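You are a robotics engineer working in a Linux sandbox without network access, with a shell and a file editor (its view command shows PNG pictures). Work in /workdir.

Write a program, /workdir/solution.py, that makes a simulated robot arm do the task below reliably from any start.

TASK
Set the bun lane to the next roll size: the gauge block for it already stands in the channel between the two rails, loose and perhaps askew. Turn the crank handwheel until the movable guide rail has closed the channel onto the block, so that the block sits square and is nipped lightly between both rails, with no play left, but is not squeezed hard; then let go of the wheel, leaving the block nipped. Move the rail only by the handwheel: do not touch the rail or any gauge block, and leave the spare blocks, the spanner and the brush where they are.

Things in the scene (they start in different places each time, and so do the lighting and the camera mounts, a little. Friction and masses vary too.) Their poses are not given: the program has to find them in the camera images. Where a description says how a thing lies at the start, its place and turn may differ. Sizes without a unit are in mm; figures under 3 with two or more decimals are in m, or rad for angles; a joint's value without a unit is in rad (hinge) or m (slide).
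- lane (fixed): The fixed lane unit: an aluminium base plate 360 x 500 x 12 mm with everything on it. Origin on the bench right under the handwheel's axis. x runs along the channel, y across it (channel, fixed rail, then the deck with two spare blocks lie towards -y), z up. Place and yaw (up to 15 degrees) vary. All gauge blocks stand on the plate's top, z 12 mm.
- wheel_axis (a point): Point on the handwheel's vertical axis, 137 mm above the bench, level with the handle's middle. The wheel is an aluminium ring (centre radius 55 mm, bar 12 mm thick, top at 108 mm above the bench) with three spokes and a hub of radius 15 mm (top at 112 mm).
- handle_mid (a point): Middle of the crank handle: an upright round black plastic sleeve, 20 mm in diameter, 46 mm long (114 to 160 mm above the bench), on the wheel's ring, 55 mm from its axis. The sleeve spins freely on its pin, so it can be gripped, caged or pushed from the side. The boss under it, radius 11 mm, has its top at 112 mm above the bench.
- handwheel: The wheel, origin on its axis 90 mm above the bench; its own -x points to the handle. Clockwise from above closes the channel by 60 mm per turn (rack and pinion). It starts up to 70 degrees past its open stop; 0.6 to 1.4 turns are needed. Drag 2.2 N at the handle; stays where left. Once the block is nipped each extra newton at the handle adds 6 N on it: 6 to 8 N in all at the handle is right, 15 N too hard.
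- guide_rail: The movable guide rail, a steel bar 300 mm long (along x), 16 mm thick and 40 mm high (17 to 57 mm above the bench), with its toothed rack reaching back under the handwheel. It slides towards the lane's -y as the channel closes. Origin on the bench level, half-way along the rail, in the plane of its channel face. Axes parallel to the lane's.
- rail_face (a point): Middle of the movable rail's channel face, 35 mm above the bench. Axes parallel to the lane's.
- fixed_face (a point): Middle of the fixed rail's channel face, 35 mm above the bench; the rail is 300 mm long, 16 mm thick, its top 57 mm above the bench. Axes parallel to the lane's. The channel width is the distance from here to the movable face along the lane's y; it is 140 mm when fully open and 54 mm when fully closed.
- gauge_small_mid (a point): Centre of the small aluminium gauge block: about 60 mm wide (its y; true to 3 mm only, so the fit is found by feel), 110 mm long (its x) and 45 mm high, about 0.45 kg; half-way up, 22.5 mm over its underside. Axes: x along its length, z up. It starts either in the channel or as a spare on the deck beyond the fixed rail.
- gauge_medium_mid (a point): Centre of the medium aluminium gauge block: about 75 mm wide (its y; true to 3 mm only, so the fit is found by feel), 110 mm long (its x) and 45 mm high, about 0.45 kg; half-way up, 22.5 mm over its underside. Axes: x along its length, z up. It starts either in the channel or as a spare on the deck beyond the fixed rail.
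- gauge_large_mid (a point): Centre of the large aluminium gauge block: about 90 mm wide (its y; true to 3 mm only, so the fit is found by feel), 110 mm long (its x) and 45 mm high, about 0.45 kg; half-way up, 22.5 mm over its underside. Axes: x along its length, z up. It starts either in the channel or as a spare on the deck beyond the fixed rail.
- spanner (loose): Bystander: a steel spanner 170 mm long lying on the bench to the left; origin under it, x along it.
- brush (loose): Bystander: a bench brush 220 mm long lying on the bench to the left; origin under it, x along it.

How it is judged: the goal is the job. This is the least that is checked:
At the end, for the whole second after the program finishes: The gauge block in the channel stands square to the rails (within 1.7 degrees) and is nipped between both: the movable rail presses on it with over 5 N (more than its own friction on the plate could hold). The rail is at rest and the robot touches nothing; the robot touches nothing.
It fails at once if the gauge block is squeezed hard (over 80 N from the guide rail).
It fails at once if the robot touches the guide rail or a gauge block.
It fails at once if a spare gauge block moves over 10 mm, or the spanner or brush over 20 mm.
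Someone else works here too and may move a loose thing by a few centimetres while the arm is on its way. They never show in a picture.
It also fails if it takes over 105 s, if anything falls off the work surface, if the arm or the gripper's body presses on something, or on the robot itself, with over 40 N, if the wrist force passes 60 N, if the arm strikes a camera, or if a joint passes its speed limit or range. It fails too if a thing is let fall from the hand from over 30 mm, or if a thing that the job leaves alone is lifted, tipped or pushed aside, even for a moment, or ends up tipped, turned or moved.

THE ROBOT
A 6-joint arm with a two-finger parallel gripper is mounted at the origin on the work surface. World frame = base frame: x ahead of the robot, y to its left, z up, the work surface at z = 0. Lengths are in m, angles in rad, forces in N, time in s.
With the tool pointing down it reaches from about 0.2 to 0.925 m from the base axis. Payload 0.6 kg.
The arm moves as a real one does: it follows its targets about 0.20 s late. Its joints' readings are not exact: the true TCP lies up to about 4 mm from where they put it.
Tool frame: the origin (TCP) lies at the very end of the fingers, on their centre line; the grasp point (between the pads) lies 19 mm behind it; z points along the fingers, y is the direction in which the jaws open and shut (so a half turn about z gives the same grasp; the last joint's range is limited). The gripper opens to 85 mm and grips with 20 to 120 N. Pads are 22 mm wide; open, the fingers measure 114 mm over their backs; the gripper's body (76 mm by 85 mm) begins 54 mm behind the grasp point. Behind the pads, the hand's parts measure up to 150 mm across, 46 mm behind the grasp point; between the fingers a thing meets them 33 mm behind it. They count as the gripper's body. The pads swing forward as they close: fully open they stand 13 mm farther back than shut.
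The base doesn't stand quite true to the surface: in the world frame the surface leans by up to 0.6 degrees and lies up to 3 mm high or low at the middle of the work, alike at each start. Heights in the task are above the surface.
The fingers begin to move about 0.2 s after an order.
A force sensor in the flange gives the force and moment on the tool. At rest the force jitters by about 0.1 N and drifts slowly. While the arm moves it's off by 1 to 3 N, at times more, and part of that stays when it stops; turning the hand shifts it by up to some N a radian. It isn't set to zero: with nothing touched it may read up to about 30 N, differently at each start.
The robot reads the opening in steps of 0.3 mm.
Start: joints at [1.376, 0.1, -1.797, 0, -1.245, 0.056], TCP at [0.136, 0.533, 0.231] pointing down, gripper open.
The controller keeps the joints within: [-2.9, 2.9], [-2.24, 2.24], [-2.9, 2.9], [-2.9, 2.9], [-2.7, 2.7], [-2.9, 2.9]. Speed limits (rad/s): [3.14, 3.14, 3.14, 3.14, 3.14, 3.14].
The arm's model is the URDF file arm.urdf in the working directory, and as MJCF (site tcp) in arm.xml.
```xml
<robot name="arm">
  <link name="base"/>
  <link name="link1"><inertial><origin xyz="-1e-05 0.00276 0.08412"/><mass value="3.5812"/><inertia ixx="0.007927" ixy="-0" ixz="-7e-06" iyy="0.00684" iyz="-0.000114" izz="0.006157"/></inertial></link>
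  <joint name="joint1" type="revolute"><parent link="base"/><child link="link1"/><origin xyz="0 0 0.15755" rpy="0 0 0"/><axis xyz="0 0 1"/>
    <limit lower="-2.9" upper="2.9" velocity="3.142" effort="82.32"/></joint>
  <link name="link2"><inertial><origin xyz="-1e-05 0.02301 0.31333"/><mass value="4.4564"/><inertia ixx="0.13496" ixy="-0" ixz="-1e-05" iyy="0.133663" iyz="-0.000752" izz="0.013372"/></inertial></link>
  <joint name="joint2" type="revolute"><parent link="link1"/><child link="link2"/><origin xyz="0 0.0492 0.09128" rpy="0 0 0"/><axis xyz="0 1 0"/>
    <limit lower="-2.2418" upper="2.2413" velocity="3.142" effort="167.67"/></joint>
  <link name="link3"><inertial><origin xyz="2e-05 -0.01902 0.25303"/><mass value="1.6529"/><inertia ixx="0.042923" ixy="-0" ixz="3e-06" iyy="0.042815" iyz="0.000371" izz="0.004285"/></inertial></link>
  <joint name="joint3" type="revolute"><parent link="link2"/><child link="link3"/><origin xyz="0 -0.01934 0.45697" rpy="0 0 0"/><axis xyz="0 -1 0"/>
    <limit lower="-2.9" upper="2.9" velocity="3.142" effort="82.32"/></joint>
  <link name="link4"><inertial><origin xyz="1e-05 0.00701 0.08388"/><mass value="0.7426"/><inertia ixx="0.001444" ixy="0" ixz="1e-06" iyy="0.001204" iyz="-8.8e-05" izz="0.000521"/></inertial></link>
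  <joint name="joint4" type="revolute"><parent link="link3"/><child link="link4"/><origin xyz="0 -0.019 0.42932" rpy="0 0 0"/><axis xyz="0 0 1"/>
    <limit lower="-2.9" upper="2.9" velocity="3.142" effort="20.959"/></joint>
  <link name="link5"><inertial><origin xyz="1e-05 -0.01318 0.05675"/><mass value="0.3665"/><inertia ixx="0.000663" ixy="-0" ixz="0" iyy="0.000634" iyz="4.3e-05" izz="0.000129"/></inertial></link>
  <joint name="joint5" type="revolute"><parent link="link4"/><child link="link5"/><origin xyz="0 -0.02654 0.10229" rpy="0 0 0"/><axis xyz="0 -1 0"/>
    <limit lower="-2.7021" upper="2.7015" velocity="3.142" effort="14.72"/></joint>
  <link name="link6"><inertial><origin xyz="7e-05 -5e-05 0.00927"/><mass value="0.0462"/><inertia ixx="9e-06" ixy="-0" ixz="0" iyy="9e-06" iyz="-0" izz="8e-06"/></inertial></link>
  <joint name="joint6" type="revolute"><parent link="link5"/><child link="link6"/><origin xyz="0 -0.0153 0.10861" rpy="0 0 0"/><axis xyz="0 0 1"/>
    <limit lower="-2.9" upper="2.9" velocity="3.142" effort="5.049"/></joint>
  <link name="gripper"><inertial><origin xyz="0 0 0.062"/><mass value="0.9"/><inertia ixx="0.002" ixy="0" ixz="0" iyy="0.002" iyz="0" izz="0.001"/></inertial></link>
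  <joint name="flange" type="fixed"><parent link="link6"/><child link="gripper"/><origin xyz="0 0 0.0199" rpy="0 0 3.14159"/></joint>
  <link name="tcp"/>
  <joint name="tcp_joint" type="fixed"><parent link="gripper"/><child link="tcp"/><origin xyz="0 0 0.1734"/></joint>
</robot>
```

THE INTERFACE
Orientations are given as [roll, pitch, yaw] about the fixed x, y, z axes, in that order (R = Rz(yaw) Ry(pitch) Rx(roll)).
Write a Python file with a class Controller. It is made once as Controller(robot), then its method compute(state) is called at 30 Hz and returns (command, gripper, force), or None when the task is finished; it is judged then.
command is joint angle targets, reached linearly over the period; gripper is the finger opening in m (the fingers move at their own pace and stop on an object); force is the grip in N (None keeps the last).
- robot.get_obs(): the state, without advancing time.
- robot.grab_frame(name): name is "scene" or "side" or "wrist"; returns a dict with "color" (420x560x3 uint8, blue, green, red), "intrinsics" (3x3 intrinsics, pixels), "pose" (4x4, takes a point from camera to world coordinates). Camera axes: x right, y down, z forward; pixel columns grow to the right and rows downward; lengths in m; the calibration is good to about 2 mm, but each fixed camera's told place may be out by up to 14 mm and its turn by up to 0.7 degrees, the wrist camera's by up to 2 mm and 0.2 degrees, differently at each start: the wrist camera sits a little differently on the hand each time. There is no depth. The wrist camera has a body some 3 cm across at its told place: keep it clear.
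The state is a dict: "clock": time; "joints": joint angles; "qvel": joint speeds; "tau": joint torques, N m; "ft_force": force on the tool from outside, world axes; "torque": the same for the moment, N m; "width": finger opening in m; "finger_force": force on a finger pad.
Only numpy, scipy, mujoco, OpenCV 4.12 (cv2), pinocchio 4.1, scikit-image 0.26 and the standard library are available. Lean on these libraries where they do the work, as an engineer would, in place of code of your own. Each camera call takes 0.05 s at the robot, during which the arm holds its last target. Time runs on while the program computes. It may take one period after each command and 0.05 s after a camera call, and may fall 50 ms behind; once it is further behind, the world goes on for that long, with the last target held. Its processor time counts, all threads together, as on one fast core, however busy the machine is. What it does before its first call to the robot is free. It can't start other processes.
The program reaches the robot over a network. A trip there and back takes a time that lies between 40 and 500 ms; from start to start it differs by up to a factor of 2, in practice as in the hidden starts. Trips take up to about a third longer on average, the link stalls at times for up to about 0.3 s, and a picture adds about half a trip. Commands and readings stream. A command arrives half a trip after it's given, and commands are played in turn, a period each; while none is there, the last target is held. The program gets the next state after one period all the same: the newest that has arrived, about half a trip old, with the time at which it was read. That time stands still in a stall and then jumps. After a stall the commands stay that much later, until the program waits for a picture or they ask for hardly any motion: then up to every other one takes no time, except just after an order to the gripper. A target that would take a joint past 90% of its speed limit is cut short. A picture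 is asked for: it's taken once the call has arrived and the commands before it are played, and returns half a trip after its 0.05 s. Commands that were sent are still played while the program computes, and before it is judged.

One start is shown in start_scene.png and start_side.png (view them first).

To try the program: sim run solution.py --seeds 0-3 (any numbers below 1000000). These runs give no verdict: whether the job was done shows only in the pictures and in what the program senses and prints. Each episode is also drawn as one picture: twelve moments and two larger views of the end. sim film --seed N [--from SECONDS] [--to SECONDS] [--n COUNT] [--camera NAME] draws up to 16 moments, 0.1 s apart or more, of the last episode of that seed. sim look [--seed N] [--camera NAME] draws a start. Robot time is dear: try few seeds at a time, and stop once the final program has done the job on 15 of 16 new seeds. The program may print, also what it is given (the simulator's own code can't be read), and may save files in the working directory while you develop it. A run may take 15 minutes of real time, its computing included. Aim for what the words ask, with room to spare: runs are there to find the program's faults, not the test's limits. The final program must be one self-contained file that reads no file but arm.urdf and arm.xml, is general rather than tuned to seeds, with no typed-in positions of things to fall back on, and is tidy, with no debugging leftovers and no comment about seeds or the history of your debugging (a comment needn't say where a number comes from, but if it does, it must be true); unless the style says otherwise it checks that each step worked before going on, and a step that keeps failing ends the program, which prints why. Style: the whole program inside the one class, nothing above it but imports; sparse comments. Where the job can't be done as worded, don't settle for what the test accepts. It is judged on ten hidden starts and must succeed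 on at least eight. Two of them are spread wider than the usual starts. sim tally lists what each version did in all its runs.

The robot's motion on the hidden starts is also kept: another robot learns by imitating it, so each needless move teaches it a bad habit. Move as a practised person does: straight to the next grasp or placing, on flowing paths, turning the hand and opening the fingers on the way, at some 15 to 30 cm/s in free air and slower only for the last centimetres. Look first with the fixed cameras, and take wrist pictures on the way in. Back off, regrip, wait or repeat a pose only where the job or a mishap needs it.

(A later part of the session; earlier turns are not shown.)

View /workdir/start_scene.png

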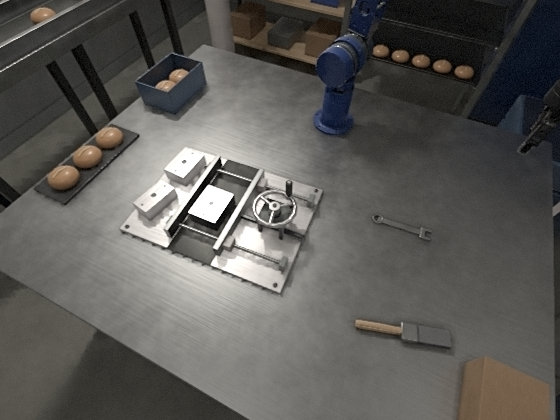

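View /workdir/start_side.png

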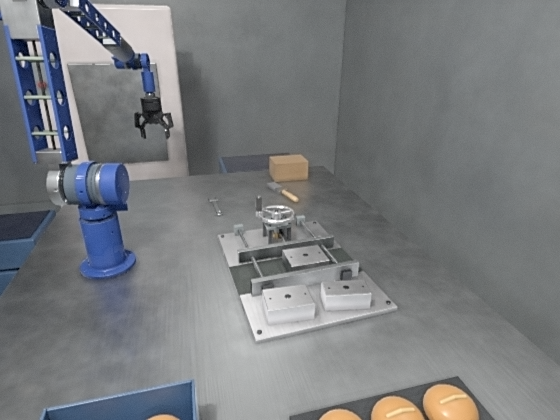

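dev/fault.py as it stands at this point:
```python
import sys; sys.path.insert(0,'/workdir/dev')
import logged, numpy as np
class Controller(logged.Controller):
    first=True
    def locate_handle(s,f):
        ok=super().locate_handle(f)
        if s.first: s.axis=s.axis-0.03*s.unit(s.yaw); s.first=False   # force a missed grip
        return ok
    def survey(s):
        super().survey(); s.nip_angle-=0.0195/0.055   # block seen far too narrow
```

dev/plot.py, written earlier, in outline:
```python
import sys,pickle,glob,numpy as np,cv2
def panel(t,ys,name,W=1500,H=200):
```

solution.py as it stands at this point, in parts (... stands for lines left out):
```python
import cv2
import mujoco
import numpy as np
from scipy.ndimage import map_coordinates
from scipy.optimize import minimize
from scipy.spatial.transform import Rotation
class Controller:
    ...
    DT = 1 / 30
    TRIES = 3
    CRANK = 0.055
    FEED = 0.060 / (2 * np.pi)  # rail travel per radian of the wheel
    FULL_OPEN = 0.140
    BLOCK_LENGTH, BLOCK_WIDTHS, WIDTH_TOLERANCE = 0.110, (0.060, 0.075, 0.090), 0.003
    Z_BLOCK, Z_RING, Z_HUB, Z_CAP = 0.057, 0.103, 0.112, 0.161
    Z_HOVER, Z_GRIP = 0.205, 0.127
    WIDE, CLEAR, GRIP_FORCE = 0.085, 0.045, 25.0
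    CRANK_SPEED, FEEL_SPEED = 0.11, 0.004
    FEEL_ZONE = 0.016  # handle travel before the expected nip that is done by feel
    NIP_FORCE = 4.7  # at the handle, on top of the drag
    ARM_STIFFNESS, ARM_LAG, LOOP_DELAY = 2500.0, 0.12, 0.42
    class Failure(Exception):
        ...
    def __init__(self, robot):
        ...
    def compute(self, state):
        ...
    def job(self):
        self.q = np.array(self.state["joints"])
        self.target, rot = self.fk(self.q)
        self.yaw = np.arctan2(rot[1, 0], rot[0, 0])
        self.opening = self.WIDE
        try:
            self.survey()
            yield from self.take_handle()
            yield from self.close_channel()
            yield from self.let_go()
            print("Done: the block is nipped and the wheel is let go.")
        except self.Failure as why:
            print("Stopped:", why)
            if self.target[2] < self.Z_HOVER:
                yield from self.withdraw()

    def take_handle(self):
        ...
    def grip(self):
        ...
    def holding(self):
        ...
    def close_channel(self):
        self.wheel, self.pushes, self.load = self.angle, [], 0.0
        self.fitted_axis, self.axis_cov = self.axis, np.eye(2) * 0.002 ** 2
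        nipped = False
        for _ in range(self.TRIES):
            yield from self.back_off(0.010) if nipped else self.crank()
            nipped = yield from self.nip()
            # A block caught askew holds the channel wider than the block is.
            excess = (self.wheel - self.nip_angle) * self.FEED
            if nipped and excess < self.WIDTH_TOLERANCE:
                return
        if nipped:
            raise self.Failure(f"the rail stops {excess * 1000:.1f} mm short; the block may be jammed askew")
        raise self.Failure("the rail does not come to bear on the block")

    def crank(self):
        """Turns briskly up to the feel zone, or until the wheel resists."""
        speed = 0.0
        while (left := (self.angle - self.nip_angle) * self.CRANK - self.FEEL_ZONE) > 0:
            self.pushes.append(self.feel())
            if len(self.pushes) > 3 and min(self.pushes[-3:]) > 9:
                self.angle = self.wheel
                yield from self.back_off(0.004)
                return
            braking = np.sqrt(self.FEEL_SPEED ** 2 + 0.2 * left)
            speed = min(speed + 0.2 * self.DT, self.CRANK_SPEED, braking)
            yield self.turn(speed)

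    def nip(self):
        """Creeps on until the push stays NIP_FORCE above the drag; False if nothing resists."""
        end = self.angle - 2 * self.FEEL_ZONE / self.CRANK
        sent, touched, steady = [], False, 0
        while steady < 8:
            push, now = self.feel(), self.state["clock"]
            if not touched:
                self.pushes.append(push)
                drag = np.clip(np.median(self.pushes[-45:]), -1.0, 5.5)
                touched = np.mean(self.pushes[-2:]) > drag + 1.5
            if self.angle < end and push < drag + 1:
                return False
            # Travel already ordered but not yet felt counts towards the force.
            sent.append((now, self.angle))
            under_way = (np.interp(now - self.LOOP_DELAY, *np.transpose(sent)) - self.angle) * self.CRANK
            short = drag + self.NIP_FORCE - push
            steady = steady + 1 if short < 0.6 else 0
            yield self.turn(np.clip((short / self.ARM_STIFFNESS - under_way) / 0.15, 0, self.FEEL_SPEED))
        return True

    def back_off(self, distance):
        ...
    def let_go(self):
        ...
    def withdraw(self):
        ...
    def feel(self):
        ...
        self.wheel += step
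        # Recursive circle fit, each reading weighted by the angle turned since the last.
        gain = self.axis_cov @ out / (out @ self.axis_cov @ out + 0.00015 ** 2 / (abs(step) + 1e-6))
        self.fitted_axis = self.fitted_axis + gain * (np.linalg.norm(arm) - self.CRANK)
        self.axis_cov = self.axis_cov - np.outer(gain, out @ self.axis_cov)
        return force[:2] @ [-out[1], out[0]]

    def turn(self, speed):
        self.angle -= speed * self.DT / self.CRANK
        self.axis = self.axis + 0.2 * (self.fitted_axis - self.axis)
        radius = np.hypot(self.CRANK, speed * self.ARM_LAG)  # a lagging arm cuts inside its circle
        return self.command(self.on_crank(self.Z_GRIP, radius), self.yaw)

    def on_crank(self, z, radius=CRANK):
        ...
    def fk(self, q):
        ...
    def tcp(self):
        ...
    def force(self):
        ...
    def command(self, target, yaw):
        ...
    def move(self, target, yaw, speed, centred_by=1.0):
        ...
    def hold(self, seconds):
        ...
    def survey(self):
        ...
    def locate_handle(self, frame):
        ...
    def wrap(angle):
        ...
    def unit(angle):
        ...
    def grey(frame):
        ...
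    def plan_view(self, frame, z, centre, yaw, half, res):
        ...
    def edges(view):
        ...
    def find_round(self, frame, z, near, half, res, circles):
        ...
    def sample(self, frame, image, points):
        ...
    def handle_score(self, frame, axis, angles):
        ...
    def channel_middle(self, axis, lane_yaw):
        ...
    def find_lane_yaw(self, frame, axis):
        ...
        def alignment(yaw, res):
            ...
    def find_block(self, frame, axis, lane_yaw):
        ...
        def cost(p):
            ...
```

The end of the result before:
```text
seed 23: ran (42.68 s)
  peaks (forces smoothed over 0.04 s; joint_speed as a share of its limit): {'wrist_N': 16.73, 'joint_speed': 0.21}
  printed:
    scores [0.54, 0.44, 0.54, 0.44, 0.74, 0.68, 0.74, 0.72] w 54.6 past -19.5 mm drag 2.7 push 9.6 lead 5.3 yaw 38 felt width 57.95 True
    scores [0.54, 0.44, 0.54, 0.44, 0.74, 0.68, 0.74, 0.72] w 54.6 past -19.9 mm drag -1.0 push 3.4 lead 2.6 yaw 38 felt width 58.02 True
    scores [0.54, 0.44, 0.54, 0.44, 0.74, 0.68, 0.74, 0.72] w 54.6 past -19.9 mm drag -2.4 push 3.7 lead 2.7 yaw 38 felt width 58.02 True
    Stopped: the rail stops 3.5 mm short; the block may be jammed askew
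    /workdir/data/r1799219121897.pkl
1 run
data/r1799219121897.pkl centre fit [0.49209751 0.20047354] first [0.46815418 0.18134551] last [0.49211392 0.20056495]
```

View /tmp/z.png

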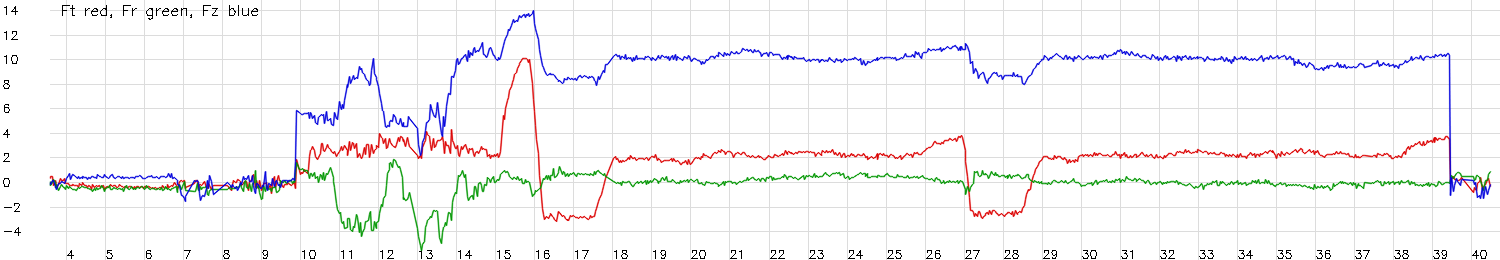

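```bash
cd /workdir; python3 - <<'E'
s=open('solution.py').read()
def rep(a,b):
    global s
    assert s.count(a)==1,a
    s=s.replace(a,b)
rep('''        speed = 0.0
        while (left''','''        speed, self.touched = 0.0, False
        while (left''')
rep('''            self.pushes.append(self.feel())
            if len(self.pushes) > 3 and min(self.pushes[-3:]) > 9:
                self.angle = self.wheel
''','''            self.learn_drag(self.feel())
            if len(self.pushes) > 3 and min(self.pushes[-3:]) > 9:
                self.angle, self.touched = self.wheel, True
''')
rep("sent, touched, steady = [], False, 0","sent, steady = [], 0")
rep('''            if not touched:
                self.pushes.append(push)
                drag = np.clip(np.median(self.pushes[-45:]), -1.0, 5.5)
                touched = np.mean(self.pushes[-2:]) > drag + 1.5
            if self.angle < end and push < drag + 1:''','''            if not self.touched:
                self.learn_drag(push)
                self.touched = np.mean(self.pushes[-2:]) > self.drag + 1.5
            if self.angle < end and push < self.drag + 1:''')
rep("short = drag + self","short = self.drag + self")
rep('''    def turn(self, speed):''','''    def learn_drag(self, push):
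        """The push read while the wheel runs free, which takes in the sensor's drift."""
        self.pushes.append(push)
        self.drag = np.clip(np.median(self.pushes[-45:]), -1.0, 5.5)

    def turn(self, speed):''')
rep('''        if nipped:
            raise self.Failure(f"the rail stops''','''        yield from self.let_go()
        if nipped:
            raise self.Failure(f"the rail stops''')
rep("            if self.target[2] < self.Z_HOVER:","            if self.target[2] < self.Z_CAP + 0.02:")
open('solution.py','w').write(s)
E
sim run dev/fault.py --seeds 25-25 | grep -v drawn; python3 dev/plot.py 1; cat solution.py
```

View /tmp/z.png

```text
seed 25: ran (29.17 s)
  peaks (forces smoothed over 0.04 s; joint_speed as a share of its limit): {'wrist_N': 23.49, 'joint_speed': 0.21}
  printed:
    scores [0.57, 0.51, 0.57, 0.51, 0.66, 0.58, 0.69, 0.64] w 83.8 past -23.8 mm drag 2.8 push 21.6 lead 8.0 yaw 18 felt width 87.92 True
    scores [0.57, 0.51, 0.57, 0.51, 0.66, 0.58, 0.69, 0.64] w 83.8 past -24.8 mm drag 2.8 push 7.4 lead 1.9 yaw 18 felt width 88.11 True
    scores [0.57, 0.51, 0.57, 0.51, 0.66, 0.58, 0.69, 0.64] w 83.8 past -24.8 mm drag 2.8 push 7.2 lead 1.9 yaw 18 felt width 88.11 True
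    Stopped: the rail stops 4.3 mm short; the block may be jammed askew
    /workdir/data/r1799219172421.pkl
1 run
data/r1799219172421.pkl centre fit [0.57014875 0.04405975] first [0.54131819 0.03589955] last [0.57023142 0.04395242]
import cv2
import mujoco
import numpy as np
from scipy.ndimage import map_coordinates
from scipy.optimize import minimize
from scipy.spatial.transform import Rotation


class Controller:
    """Cranks the guide rail onto the gauge block and leaves the block lightly nipped.

    Wheel angles are world headings from the axis to the handle; closing lowers them.
    """

    DT = 1 / 30
    TRIES = 3

    CRANK = 0.055
    FEED = 0.060 / (2 * np.pi)  # rail travel per radian of the wheel
    FULL_OPEN = 0.140
    BLOCK_LENGTH, BLOCK_WIDTHS, WIDTH_TOLERANCE = 0.110, (0.060, 0.075, 0.090), 0.003
    Z_BLOCK, Z_RING, Z_HUB, Z_CAP = 0.057, 0.103, 0.112, 0.161

    Z_HOVER, Z_GRIP = 0.205, 0.127
    WIDE, CLEAR, GRIP_FORCE = 0.085, 0.045, 25.0
    CRANK_SPEED, FEEL_SPEED = 0.11, 0.004
    FEEL_ZONE = 0.016  # handle travel before the expected nip that is done by feel
    NIP_FORCE = 4.7  # at the handle, on top of the drag
    ARM_STIFFNESS, ARM_LAG, LOOP_DELAY = 2500.0, 0.12, 0.42

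    class Failure(Exception):
        pass

    def __init__(self, robot):
        cv2.setNumThreads(1)
        self.robot = robot
        self.model = mujoco.MjModel.from_xml_path("arm.xml")
        self.data = mujoco.MjData(self.model)
        self.steps = self.job()

    def compute(self, state):
        self.state = state
        return next(self.steps, None)

    # Job

    def job(self):
        self.q = np.array(self.state["joints"])
        self.target, rot = self.fk(self.q)
        self.yaw = np.arctan2(rot[1, 0], rot[0, 0])
        self.opening = self.WIDE
        try:
            self.survey()
            yield from self.take_handle()
            yield from self.close_channel()
            yield from self.let_go()
            print("Done: the block is nipped and the wheel is let go.")
        except self.Failure as why:
            print("Stopped:", why)
            if self.target[2] < self.Z_CAP + 0.02:
                yield from self.withdraw()

    def take_handle(self):
        # At the nip the jaws lie along the handle's path, so that one pad alone does the pushing.
        yaw = (self.nip_angle + 1.3) % np.pi - 1.3
        for attempt in range(self.TRIES):
            self.opening = self.WIDE
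            yield from self.move(self.on_crank(self.Z_HOVER + 0.025 * attempt), yaw, 0.21)
            if not self.locate_handle(self.robot.grab_frame("wrist")):
                why = "the wrist camera cannot find the hub and the handle"
            elif not (yield from self.grip()):
                why = "the fingers do not close on the handle"
                yield from self.withdraw()
            else:
                return
        raise self.Failure(why)

    def grip(self):
        self.opening = self.CLEAR
        free = self.force()
        for command in self.move(self.on_crank(self.Z_GRIP), self.yaw, 0.10, centred_by=0.6):
            if np.linalg.norm(self.force() - free) > 12:
                return False
            yield command
        self.zero = self.force()
        for command in self.hold(2.5):
            if self.state["width"] > 0.035:
                self.zero = self.force()
            if self.holding():
                self.opening = 0.0
                return True
            self.opening = max(self.opening - 0.08 * self.DT, 0.0)
            yield command
        return False

    def holding(self):
        return 0.016 < self.state["width"] < 0.023 and self.state["finger_force"] > 10

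    def close_channel(self):
        self.wheel, self.pushes, self.load = self.angle, [], 0.0
        self.fitted_axis, self.axis_cov = self.axis, np.eye(2) * 0.002 ** 2
        nipped = False
        for _ in range(self.TRIES):
            yield from self.back_off(0.010) if nipped else self.crank()
            nipped = yield from self.nip()
            # A block caught askew holds the channel wider than the block is.
            excess = (self.wheel - self.nip_angle) * self.FEED
            if nipped and excess < self.WIDTH_TOLERANCE:
                return
        yield from self.let_go()
        if nipped:
            raise self.Failure(f"the rail stops {excess * 1000:.1f} mm short; the block may be jammed askew")
        raise self.Failure("the rail does not come to bear on the block")

    def crank(self):
        """Turns briskly up to the feel zone, or until the wheel resists."""
        speed, self.touched = 0.0, False
        while (left := (self.angle - self.nip_angle) * self.CRANK - self.FEEL_ZONE) > 0:
            self.learn_drag(self.feel())
            if len(self.pushes) > 3 and min(self.pushes[-3:]) > 9:
                self.angle, self.touched = self.wheel, True
                yield from self.back_off(0.004)
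                return
            braking = np.sqrt(self.FEEL_SPEED ** 2 + 0.2 * left)
            speed = min(speed + 0.2 * self.DT, self.CRANK_SPEED, braking)
            yield self.turn(speed)

    def nip(self):
        """Creeps on until the push stays NIP_FORCE above the drag; False if nothing resists."""
        end = self.angle - 2 * self.FEEL_ZONE / self.CRANK
        sent, steady = [], 0
        while steady < 8:
            push, now = self.feel(), self.state["clock"]
            if not self.touched:
                self.learn_drag(push)
                self.touched = np.mean(self.pushes[-2:]) > self.drag + 1.5
            if self.angle < end and push < self.drag + 1:
                return False
            # Travel already ordered but not yet felt counts towards the force.
            sent.append((now, self.angle))
            under_way = (np.interp(now - self.LOOP_DELAY, *np.transpose(sent)) - self.angle) * self.CRANK
            short = self.drag + self.NIP_FORCE - push
            steady = steady + 1 if short < 0.6 else 0
            yield self.turn(np.clip((short / self.ARM_STIFFNESS - under_way) / 0.15, 0, self.FEEL_SPEED))
        return True

    def back_off(self, distance):
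        end = self.wheel + distance / self.CRANK
        while self.angle < end:
            self.feel()
            yield self.turn(-0.02)
        yield from self.hold(0.6)

    def let_go(self):
        """Lets the push fade slowly: freed at once, the wheel would spring back and lose the nip."""
        ease = (self.wheel - self.angle) * self.CRANK / 2
        width = self.state["width"] - 0.001
        for u in np.linspace(0, 1, round(1 / self.DT)):
            self.opening = width + 0.011 * u
            yield self.turn(-ease)
        yield from self.withdraw()
        if self.state["width"] < self.CLEAR - 0.005 or self.tcp()[2] < self.Z_CAP + 0.01:
            raise self.Failure("the hand has not come clear of the handle")

    def withdraw(self):
        self.opening = self.CLEAR
        for command in self.hold(1.5):
            if self.state["width"] > 0.024:
                break
            yield command
        yield from self.move(np.r_[self.target[:2], self.Z_HOVER], self.yaw, 0.12)
        for command in self.hold(1.5):
            if self.tcp()[2] > self.Z_CAP + 0.02:
                break
            yield command

    # Cranking

    def feel(self):
        """Updates the wheel's axis and angle from the hand's path; returns the push along that path."""
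        force = self.force() - self.zero
        if not self.holding():
            raise self.Failure("the handle has slipped out of the fingers")
        self.load += 0.3 * (np.linalg.norm(force) - self.load)
        if self.load > 35:
            raise self.Failure("the wheel binds")
        arm = self.tcp()[:2] - self.fitted_axis
        out = arm / np.linalg.norm(arm)
        step = self.wrap(np.arctan2(out[1], out[0]) - self.wheel)
        self.wheel += step
        # Recursive circle fit, each reading weighted by the angle turned since the last.
        gain = self.axis_cov @ out / (out @ self.axis_cov @ out + 0.00015 ** 2 / (abs(step) + 1e-6))
        self.fitted_axis = self.fitted_axis + gain * (np.linalg.norm(arm) - self.CRANK)
        self.axis_cov = self.axis_cov - np.outer(gain, out @ self.axis_cov)
        return force[:2] @ [-out[1], out[0]]

    def learn_drag(self, push):
        """The push read while the wheel runs free, which takes in the sensor's drift."""
        self.pushes.append(push)
        self.drag = np.clip(np.median(self.pushes[-45:]), -1.0, 5.5)

    def turn(self, speed):
        self.angle -= speed * self.DT / self.CRANK
        self.axis = self.axis + 0.2 * (self.fitted_axis - self.axis)
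        radius = np.hypot(self.CRANK, speed * self.ARM_LAG)  # a lagging arm cuts inside its circle
        return self.command(self.on_crank(self.Z_GRIP, radius), self.yaw)

    def on_crank(self, z, radius=CRANK):
        return np.r_[self.axis + radius * self.unit(self.angle), z]

    # Motion

    def fk(self, q):
        self.data.qpos[:] = q
        mujoco.mj_kinematics(self.model, self.data)
        return self.data.site_xpos[0].copy(), self.data.site_xmat[0].reshape(3, 3).copy()

    def tcp(self):
        return self.fk(self.state["joints"])[0]

    def force(self):
        return np.array(self.state["ft_force"])

    def command(self, target, yaw):
        wanted = Rotation.from_euler("xyz", [np.pi, 0, yaw]).as_matrix()
        jac = np.zeros((6, 6))
        for _ in range(3):
            pos, rot = self.fk(self.q)
            mujoco.mj_comPos(self.model, self.data)
            mujoco.mj_jacSite(self.model, self.data, jac[:3], jac[3:], 0)
            error = np.r_[target - pos, Rotation.from_matrix(wanted @ rot.T).as_rotvec()]
            self.q = self.q + np.linalg.solve(jac, error)
        self.target, self.yaw = target, yaw
        return self.q, self.opening, self.GRIP_FORCE

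    def move(self, target, yaw, speed, centred_by=1.0):
        """A smooth move whose level part is over after the share centred_by of its time."""
        start, yaw0 = self.target, self.yaw
        duration = max(np.linalg.norm(target - start) / speed, abs(yaw - yaw0), 0.4)
        for share in np.linspace(0, 1, int(duration / self.DT) + 1)[1:]:
            u = np.minimum(share / np.array([centred_by, centred_by, 1.0]), 1.0)
            s = u * u * (3 - 2 * u)
            yield self.command(start + s * (target - start), yaw0 + s[2] * (yaw - yaw0))

    def hold(self, seconds):
        for _ in range(round(seconds / self.DT)):
            yield self.command(self.target, self.yaw)

    # Vision

    def survey(self):
        """Finds the wheel, its handle and the block with the fixed cameras."""
        ring = {0.050: 1, 0.060: -1}
        for _ in range(self.TRIES):
            frames = [self.robot.grab_frame(name) for name in ("scene", "side")]
            in_reach = [self.find_round(f, self.Z_RING, (0.55, 0.0), 0.45, 0.002, ring) for f in frames]
            near, ring_score = max(in_reach, key=lambda found: found[1])
            centres = [self.find_round(f, self.Z_RING, near, 0.12, 0.002, ring)[0] for f in frames]
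            lane_yaw = self.find_lane_yaw(frames[0], centres[0])
            width, block_score = self.find_block(frames[0], centres[0], lane_yaw)
            if ring_score > 0.25 and block_score > 0.5:
                break
        else:
            raise self.Failure("the fixed cameras cannot find the wheel and a block in the channel")
        self.axis = np.mean(centres, axis=0)
        nominal = min(self.BLOCK_WIDTHS, key=lambda size: abs(size - width))
        width = np.clip(width, nominal - self.WIDTH_TOLERANCE, nominal + self.WIDTH_TOLERANCE)
        self.stop_angle = lane_yaw + np.pi
        self.nip_angle = self.stop_angle - (self.FULL_OPEN - width) / self.FEED
        angles = self.stop_angle - np.radians(np.arange(-15, 105))
        score = sum(self.handle_score(f, centre, angles) for f, centre in zip(frames, centres))
        self.angle = angles[np.argmax(score)]

    def locate_handle(self, frame):
        """Refines the axis and the angle from the hub's dark nut and the handle's bright cap."""
        hub, hub_score = self.find_round(frame, self.Z_HUB, self.axis, 0.06, 0.0005, {0.006: 1, 0.0145: -1})
        near = hub + self.CRANK * self.unit(self.angle)
        cap, cap_score = self.find_round(frame, self.Z_CAP, near, 0.06, 0.0005, {0.0055: -1, 0.010: 1})
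        arm = cap - hub
        if min(hub_score, cap_score) < 0.35 or abs(np.linalg.norm(arm) - self.CRANK) > 0.006:
            return False
        self.angle += self.wrap(np.arctan2(arm[1], arm[0]) - self.angle)
        self.axis = cap - self.CRANK * self.unit(self.angle)
        return True

    @staticmethod
    def wrap(angle):
        return (angle + np.pi) % (2 * np.pi) - np.pi

    @staticmethod
    def unit(angle):
        return np.stack([np.cos(angle), np.sin(angle)], axis=-1)

    @staticmethod
    def grey(frame):
        return cv2.cvtColor(frame["color"], cv2.COLOR_BGR2GRAY).astype(np.float32)

    def plan_view(self, frame, z, centre, yaw, half, res):
        """The level plane at height z, with columns along yaw and centre in the middle pixel."""
        nx, ny = np.round(np.broadcast_to(half, 2) / res).astype(int)
        c, s = np.cos(yaw), np.sin(yaw)
        plane = np.array([[c, -s, centre[0]], [s, c, centre[1]], [0, 0, z], [0, 0, 1]])
        grid = np.array([[res, 0, -nx * res], [0, res, -ny * res], [0, 0, 1]])
        warp = frame["intrinsics"] @ np.linalg.inv(frame["pose"])[:3] @ plane @ grid
        return cv2.warpPerspective(self.grey(frame), warp, (2 * nx + 1, 2 * ny + 1),
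                                   flags=cv2.INTER_LINEAR | cv2.WARP_INVERSE_MAP,
                                   borderMode=cv2.BORDER_REPLICATE)

    @staticmethod
    def edges(view):
        """Gradients that saturate, so that shape counts for more than contrast."""
        smooth = cv2.GaussianBlur(np.log(view + 10), (0, 0), 0.9)
        gx = cv2.Sobel(smooth, cv2.CV_32F, 1, 0, scale=1 / 8)
        gy = cv2.Sobel(smooth, cv2.CV_32F, 0, 1, scale=1 / 8)
        norm = np.hypot(gx, gy) + 0.04
        return gx / norm, gy / norm

    def find_round(self, frame, z, near, half, res, circles):
        """Best centre and its score for circles {radius: +1 if brighter outside, else -1}."""
        gx, gy = self.edges(self.plan_view(frame, z, near, 0, half, res))
        n = int(max(circles) / res) + 4
        y, x = np.mgrid[-n:n + 1, -n:n + 1] * res
        r = np.hypot(x, y) + 1e-9
        bands = {radius: np.exp(-((r - radius) / res) ** 2) for radius in circles}
        weight = sum(circles[k] * band / band.sum() for k, band in bands.items()) / len(circles)
        score = cv2.filter2D(gx, -1, weight * x / r) + cv2.filter2D(gy, -1, weight * y / r)
        _, best, _, pixel = cv2.minMaxLoc(score[n:-n, n:-n])
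        return np.array(near) + (np.array(pixel) + n - len(score) // 2) * res, best

    def sample(self, frame, image, points):
        pixels = (points - frame["pose"][:3, 3]) @ frame["pose"][:3, :3] @ frame["intrinsics"].T
        return map_coordinates(image, [pixels[..., k] / pixels[..., 2] for k in (1, 0)],
                               order=1, mode="nearest")

    def handle_score(self, frame, axis, angles):
        """How much darker than its flanks an upright sleeve at each angle would be."""
        foot = axis + self.CRANK * self.unit(angles)
        ray = foot - frame["pose"][:2, 3]
        across = self.unit(np.arctan2(ray[:, 1], ray[:, 0]) + np.pi / 2)
        offsets = np.array([-0.014, -0.006, 0, 0.006, 0.014])
        points = np.zeros((len(angles), len(offsets), 10, 3))
        points[..., :2] = (foot[:, None] + offsets[:, None] * across[:, None])[:, :, None]
        points[..., 2] = np.linspace(0.116, 0.150, 10)
        level = self.sample(frame, np.log(self.grey(frame) + 10), points)
        return (level[:, [0, -1]].min(1) - level[:, 1:-1].mean(1)).mean(1)

    def channel_middle(self, axis, lane_yaw):
        return axis + 0.18 * self.unit(lane_yaw - np.pi / 2)

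    def find_lane_yaw(self, frame, axis):
        """The yaw at which the rails' edges line up best with the rows of a plan view."""
        def alignment(yaw, res):
            view = self.plan_view(frame, self.Z_BLOCK, self.channel_middle(axis, yaw), yaw, (0.15, 0.10), res)
            gy = self.edges(view)[1]
            clear = np.abs(np.linspace(-0.10, 0.10, len(gy))) > 0.055
            return np.sum(gy.mean(1)[clear] ** 2)

        yaw = 0.0
        for span, count, res in ((30, 31, 0.003), (2, 17, 0.0015)):
            yaw = max(yaw + np.radians(np.linspace(-span, span, count)), key=lambda a: alignment(a, res))
        return yaw

    def find_block(self, frame, axis, lane_yaw):
        """Width and match score of the bright rectangle in the dark channel."""
        middle, res = self.channel_middle(axis, lane_yaw), 0.002
        along = round(self.BLOCK_LENGTH / 2 / res)
        best = (-np.inf,)
        for yaw in lane_yaw + np.radians(np.arange(-24, 25, 3)):
            gx, gy = self.edges(self.plan_view(frame, self.Z_BLOCK, middle, yaw, (0.13, 0.09), res))
            sides, ends = cv2.blur(gy, (2 * along - 3, 1)), cv2.blur(gx, (1, 27))
            ends = np.roll(ends, along, 1) - np.roll(ends, -along, 1)
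            for across in range(13, 25):
                score = (ends + np.roll(sides, across, 0) - np.roll(sides, -across, 0)) / 4
                _, top, _, (i, j) = cv2.minMaxLoc(score[25:-25, along:-along])
                if top > best[0]:
                    offset = (np.array([i + along, j + 25]) - np.array(score.shape[::-1]) // 2) * res
                    centre = middle + offset @ self.unit(np.array([yaw, yaw + np.pi / 2]))
                    best = (top, centre, yaw, 2 * across * res)
        score, centre, yaw, width = best

        image = self.grey(frame)
        run = np.linspace(-0.8, 0.8, 40)
        normals = np.repeat([[1, 0], [-1, 0], [0, 1], [0, -1]], len(run), axis=0)
        outline = normals + np.tile(run, 4)[:, None] * normals[:, ::-1]

        def cost(p):
            axes = self.unit(yaw + p[2] / 60 + np.array([0, np.pi / 2]))
            rim = outline * (np.array([self.BLOCK_LENGTH, width]) + p[3:] / 1000) / 2
            xy = centre + p[:2] / 1000 + np.array([rim - 0.0015 * normals, rim + 0.0015 * normals]) @ axes
            inside, outside = self.sample(frame, image, np.dstack([xy, np.full(xy.shape[:2], self.Z_BLOCK)]))
            return np.mean(outside - inside)

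        fit = minimize(cost, np.zeros(5), method="Powell", options={"xtol": 0.05, "ftol": 1e-3}).x
        return width + fit[4] / 1000, score
```

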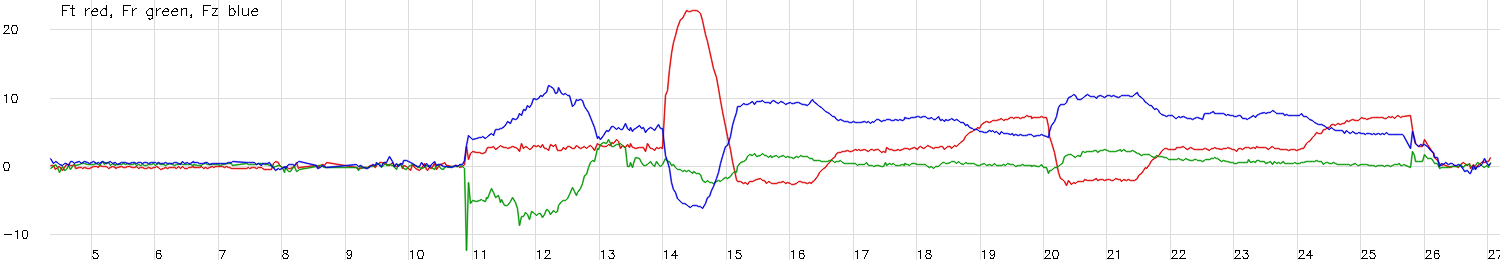

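```bash
cd /workdir; sim run dev/logged.py --seeds 100-111 | grep -v -e drawn -e printed -e pkl; cat > dev/sum.py <<'E'
import sys; sys.path.insert(0,'dev'); sys.path.insert(0,'.')
from plot import *
from solution import Controller
c=Controller(None);ims=[];P=[]
for fn in sorted(glob.glob('data/r*'))[-12:]:
    o=load(fn);k=o['k'];F=np.convolve(o['Ft'],np.ones(2)/2,'same');e=slice(k[-1],None)
    print('peak push %.1f  min after nip %.1f  end force %.1f  end z %.3f  T %.1f'%(F[k[0]+10:].max(),F[e].min(),np.linalg.norm(o['F'][-1]),o['p'][-1,2],o['t'][-1]))
    fr=o['D']['frames'];f0=fr[0][1];ax=c.find_round(f0,c.Z_RING,o['cf'],0.12,0.002,{0.05:1,0.06:-1})[0];y=o['D']['stop']-np.pi
    ims.append(np.vstack([c.plan_view(f,0.057,c.channel_middle(ax,y)+0.06*c.unit(y-np.pi/2),y,(0.16,0.16),0.0011)[::-1] for f in (f0,fr[-3][1])]))
    S=slice(k[-1]-120,None);P.append(panel(o['t'][S],[o['Ft'][S]],'push',W=450,H=200))
cv2.imwrite('/tmp/z.png',np.vstack([np.hstack(ims[:6]),np.hstack(ims[6:])]).astype(np.uint8))
cv2.imwrite('/tmp/z2.png',np.vstack([np.hstack(P[i:i+4]) for i in (0,4,8)]))
E
python3 dev/sum.py; sim run solution.py --seeds 112-115
```

View /tmp/z.png

View /tmp/z2.png

```text
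seed 100: ran (20.79 s, 0.06 s of it while the program computed)
  peaks (forces smoothed over 0.04 s; joint_speed as a share of its limit): {'wrist_N': 13.64, 'joint_speed': 0.23}
    scores [0.65, 0.54, 0.65, 0.54, 0.63, 0.56] w 78.0 past 5.4 mm drag 2.7 push 7.0 lead 3.1 yaw -26 felt width 77.07 True
    Done: the block is nipped and the wheel is let go.
seed 101: ran (19.24 s, 0.06 s of it while the program computed)
  peaks (forces smoothed over 0.04 s; joint_speed as a share of its limit): {'wrist_N': 11.0, 'joint_speed': 0.2}
    scores [0.48, 0.38, 0.48, 0.38, 0.71, 0.66] w 88.4 past 3.5 mm drag 2.4 push 6.8 lead 2.5 yaw 54 felt width 87.83 True
    Done: the block is nipped and the wheel is let go.
seed 102: ran (16.18 s, 0.06 s of it while the program computed)
  peaks (forces smoothed over 0.04 s; joint_speed as a share of its limit): {'wrist_N': 14.61, 'joint_speed': 0.24}
    scores [0.59, 0.41, 0.59, 0.41, 0.72, 0.66] w 87.1 past -4.8 mm drag 2.4 push 7.4 lead 1.6 yaw 37 felt width 87.96 True
    Done: the block is nipped and the wheel is let go.
seed 103: ran (22.54 s)
  peaks (forces smoothed over 0.04 s; joint_speed as a share of its limit): {'wrist_N': 16.9, 'joint_speed': 0.23}
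    scores [0.41, 0.58, 0.38, 0.58, 0.57, 0.52] w 59.5 past 8.6 mm drag 2.8 push 7.0 lead 3.5 yaw 67 felt width 57.99 True
    Done: the block is nipped and the wheel is let go.
seed 104: ran (19.93 s, 0.05 s of it while the program computed)
  peaks (forces smoothed over 0.04 s; joint_speed as a share of its limit): {'wrist_N': 10.84, 'joint_speed': 0.2}
    scores [0.46, 0.48, 0.46, 0.48, 0.68, 0.5] w 88.8 past 4.7 mm drag 2.8 push 7.1 lead 2.6 yaw 42 felt width 88.02 True
    Done: the block is nipped and the wheel is let go.
seed 105: ran (20.28 s)
  peaks (forces smoothed over 0.04 s; joint_speed as a share of its limit): {'wrist_N': 12.16, 'joint_speed': 0.2}
    scores [0.42, 0.46, 0.42, 0.46, 0.68, 0.6] w 77.4 past 2.8 mm drag 2.7 push 7.3 lead 3.3 yaw -15 felt width 76.91 True
    Done: the block is nipped and the wheel is let go.
seed 106: ran (21.71 s)
  peaks (forces smoothed over 0.04 s; joint_speed as a share of its limit): {'wrist_N': 11.78, 'joint_speed': 0.25}
    scores [0.52, 0.38, 0.52, 0.38, 0.56, 0.59] w 89.9 past 11.6 mm drag 2.4 push 7.3 lead 2.1 yaw 59 felt width 87.93 True
    Done: the block is nipped and the wheel is let go.
seed 107: ran (20.94 s, 0.05 s of it while the program computed)
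  peaks (forces smoothed over 0.04 s; joint_speed as a share of its limit): {'wrist_N': 14.73, 'joint_speed': 0.23}
    scores [0.25, 0.34, 0.23, 0.34, 0.72, 0.74] w 58.3 past 1.7 mm drag 2.9 push 7.6 lead 3.9 yaw 56 felt width 57.97 True
    Done: the block is nipped and the wheel is let go.
seed 108: ran (23.02 s, 0.05 s of it while the program computed)
  peaks (forces smoothed over 0.04 s; joint_speed as a share of its limit): {'wrist_N': 15.01, 'joint_speed': 0.22}
    scores [0.52, 0.62, 0.52, 0.62, 0.57, 0.58] w 59.0 past 5.5 mm drag 2.9 push 7.5 lead 4.6 yaw 49 felt width 58.01 True
    Done: the block is nipped and the wheel is let go.
seed 109: ran (22.22 s, 0.06 s of it while the program computed)
  peaks (forces smoothed over 0.04 s; joint_speed as a share of its limit): {'wrist_N': 12.55, 'joint_speed': 0.21}
    scores [0.45, 0.4, 0.45, 0.4, 0.7, 0.54] w 58.6 past 3.1 mm drag 2.3 push 6.9 lead 3.7 yaw 46 felt width 58.02 True
    Done: the block is nipped and the wheel is let go.
seed 110: ran (16.8 s, 0.06 s of it while the program computed)
  peaks (forces smoothed over 0.04 s; joint_speed as a share of its limit): {'wrist_N': 10.12, 'joint_speed': 0.24}
    scores [0.52, 0.45, 0.52, 0.45, 0.75, 0.59] w 87.0 past -6.1 mm drag 3.1 push 7.8 lead 2.0 yaw 41 felt width 88.06 True
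    Done: the block is nipped and the wheel is let go.
seed 111: ran (19.69 s, 0.06 s of it while the program computed)
  peaks (forces smoothed over 0.04 s; joint_speed as a share of its limit): {'wrist_N': 11.45, 'joint_speed': 0.22}
    scores [0.57, 0.43, 0.57, 0.43, 0.61, 0.43] w 89.0 past 6.1 mm drag 2.5 push 7.1 lead 1.9 yaw 59 felt width 87.97 True
    Done: the block is nipped and the wheel is let go.
12 run
peak push 7.7  min after nip -0.7  end force 0.4  end z 0.189  T 14.0
peak push 7.0  min after nip -1.0  end force 0.7  end z 0.182  T 17.3
peak push 7.4  min after nip -0.6  end force 0.5  end z 0.184  T 18.7
peak push 7.4  min after nip -0.7  end force 0.4  end z 0.182  T 20.5
peak push 7.3  min after nip -0.6  end force 0.2  end z 0.187  T 17.8
peak push 7.3  min after nip -0.3  end force 1.3  end z 0.184  T 18.1
peak push 7.4  min after nip -0.5  end force 1.5  end z 0.181  T 19.7
peak push 7.6  min after nip -0.5  end force 0.4  end z 0.184  T 19.0
peak push 7.6  min after nip -0.3  end force 1.1  end z 0.184  T 20.7
peak push 8.1  min after nip -0.5  end force 0.9  end z 0.184  T 14.5
peak push 7.5  min after nip -0.7  end force 0.7  end z 0.183  T 17.4
peak push 6.9  min after nip -0.7  end force 0.7  end z 0.184  T 19.8
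seed 112: ran (18.28 s, 0.09 s of it while the program computed)
  peaks (forces smoothed over 0.04 s; joint_speed as a share of its limit): {'wrist_N': 13.88, 'joint_speed': 0.23}
  printed:
    Done: the block is nipped and the wheel is let go.
seed 113: ran (37.33 s, 0.06 s of it while the program computed)
  peaks (forces smoothed over 0.04 s; joint_speed as a share of its limit): {'wrist_N': 11.88, 'joint_speed': 0.22}
  printed:
    Done: the block is nipped and the wheel is let go.
seed 114: ran (20.48 s)
  peaks (forces smoothed over 0.04 s; joint_speed as a share of its limit): {'wrist_N': 11.59, 'joint_speed': 0.22}
  printed:
    Done: the block is nipped and the wheel is let go.
seed 115: ran (18.9 s)
  peaks (forces smoothed over 0.04 s; joint_speed as a share of its limit): {'wrist_N': 10.69, 'joint_speed': 0.22}
  printed:
    Done: the block is nipped and the wheel is let go.
seed 112 drawn, picture: /workdir/pics/film_46_112.png
seed 113 drawn, picture: /workdir/pics/film_46_113.png
seed 114 drawn, picture: /workdir/pics/film_46_114.png
seed 115 drawn, picture: /workdir/pics/film_46_115.png
4 run
```

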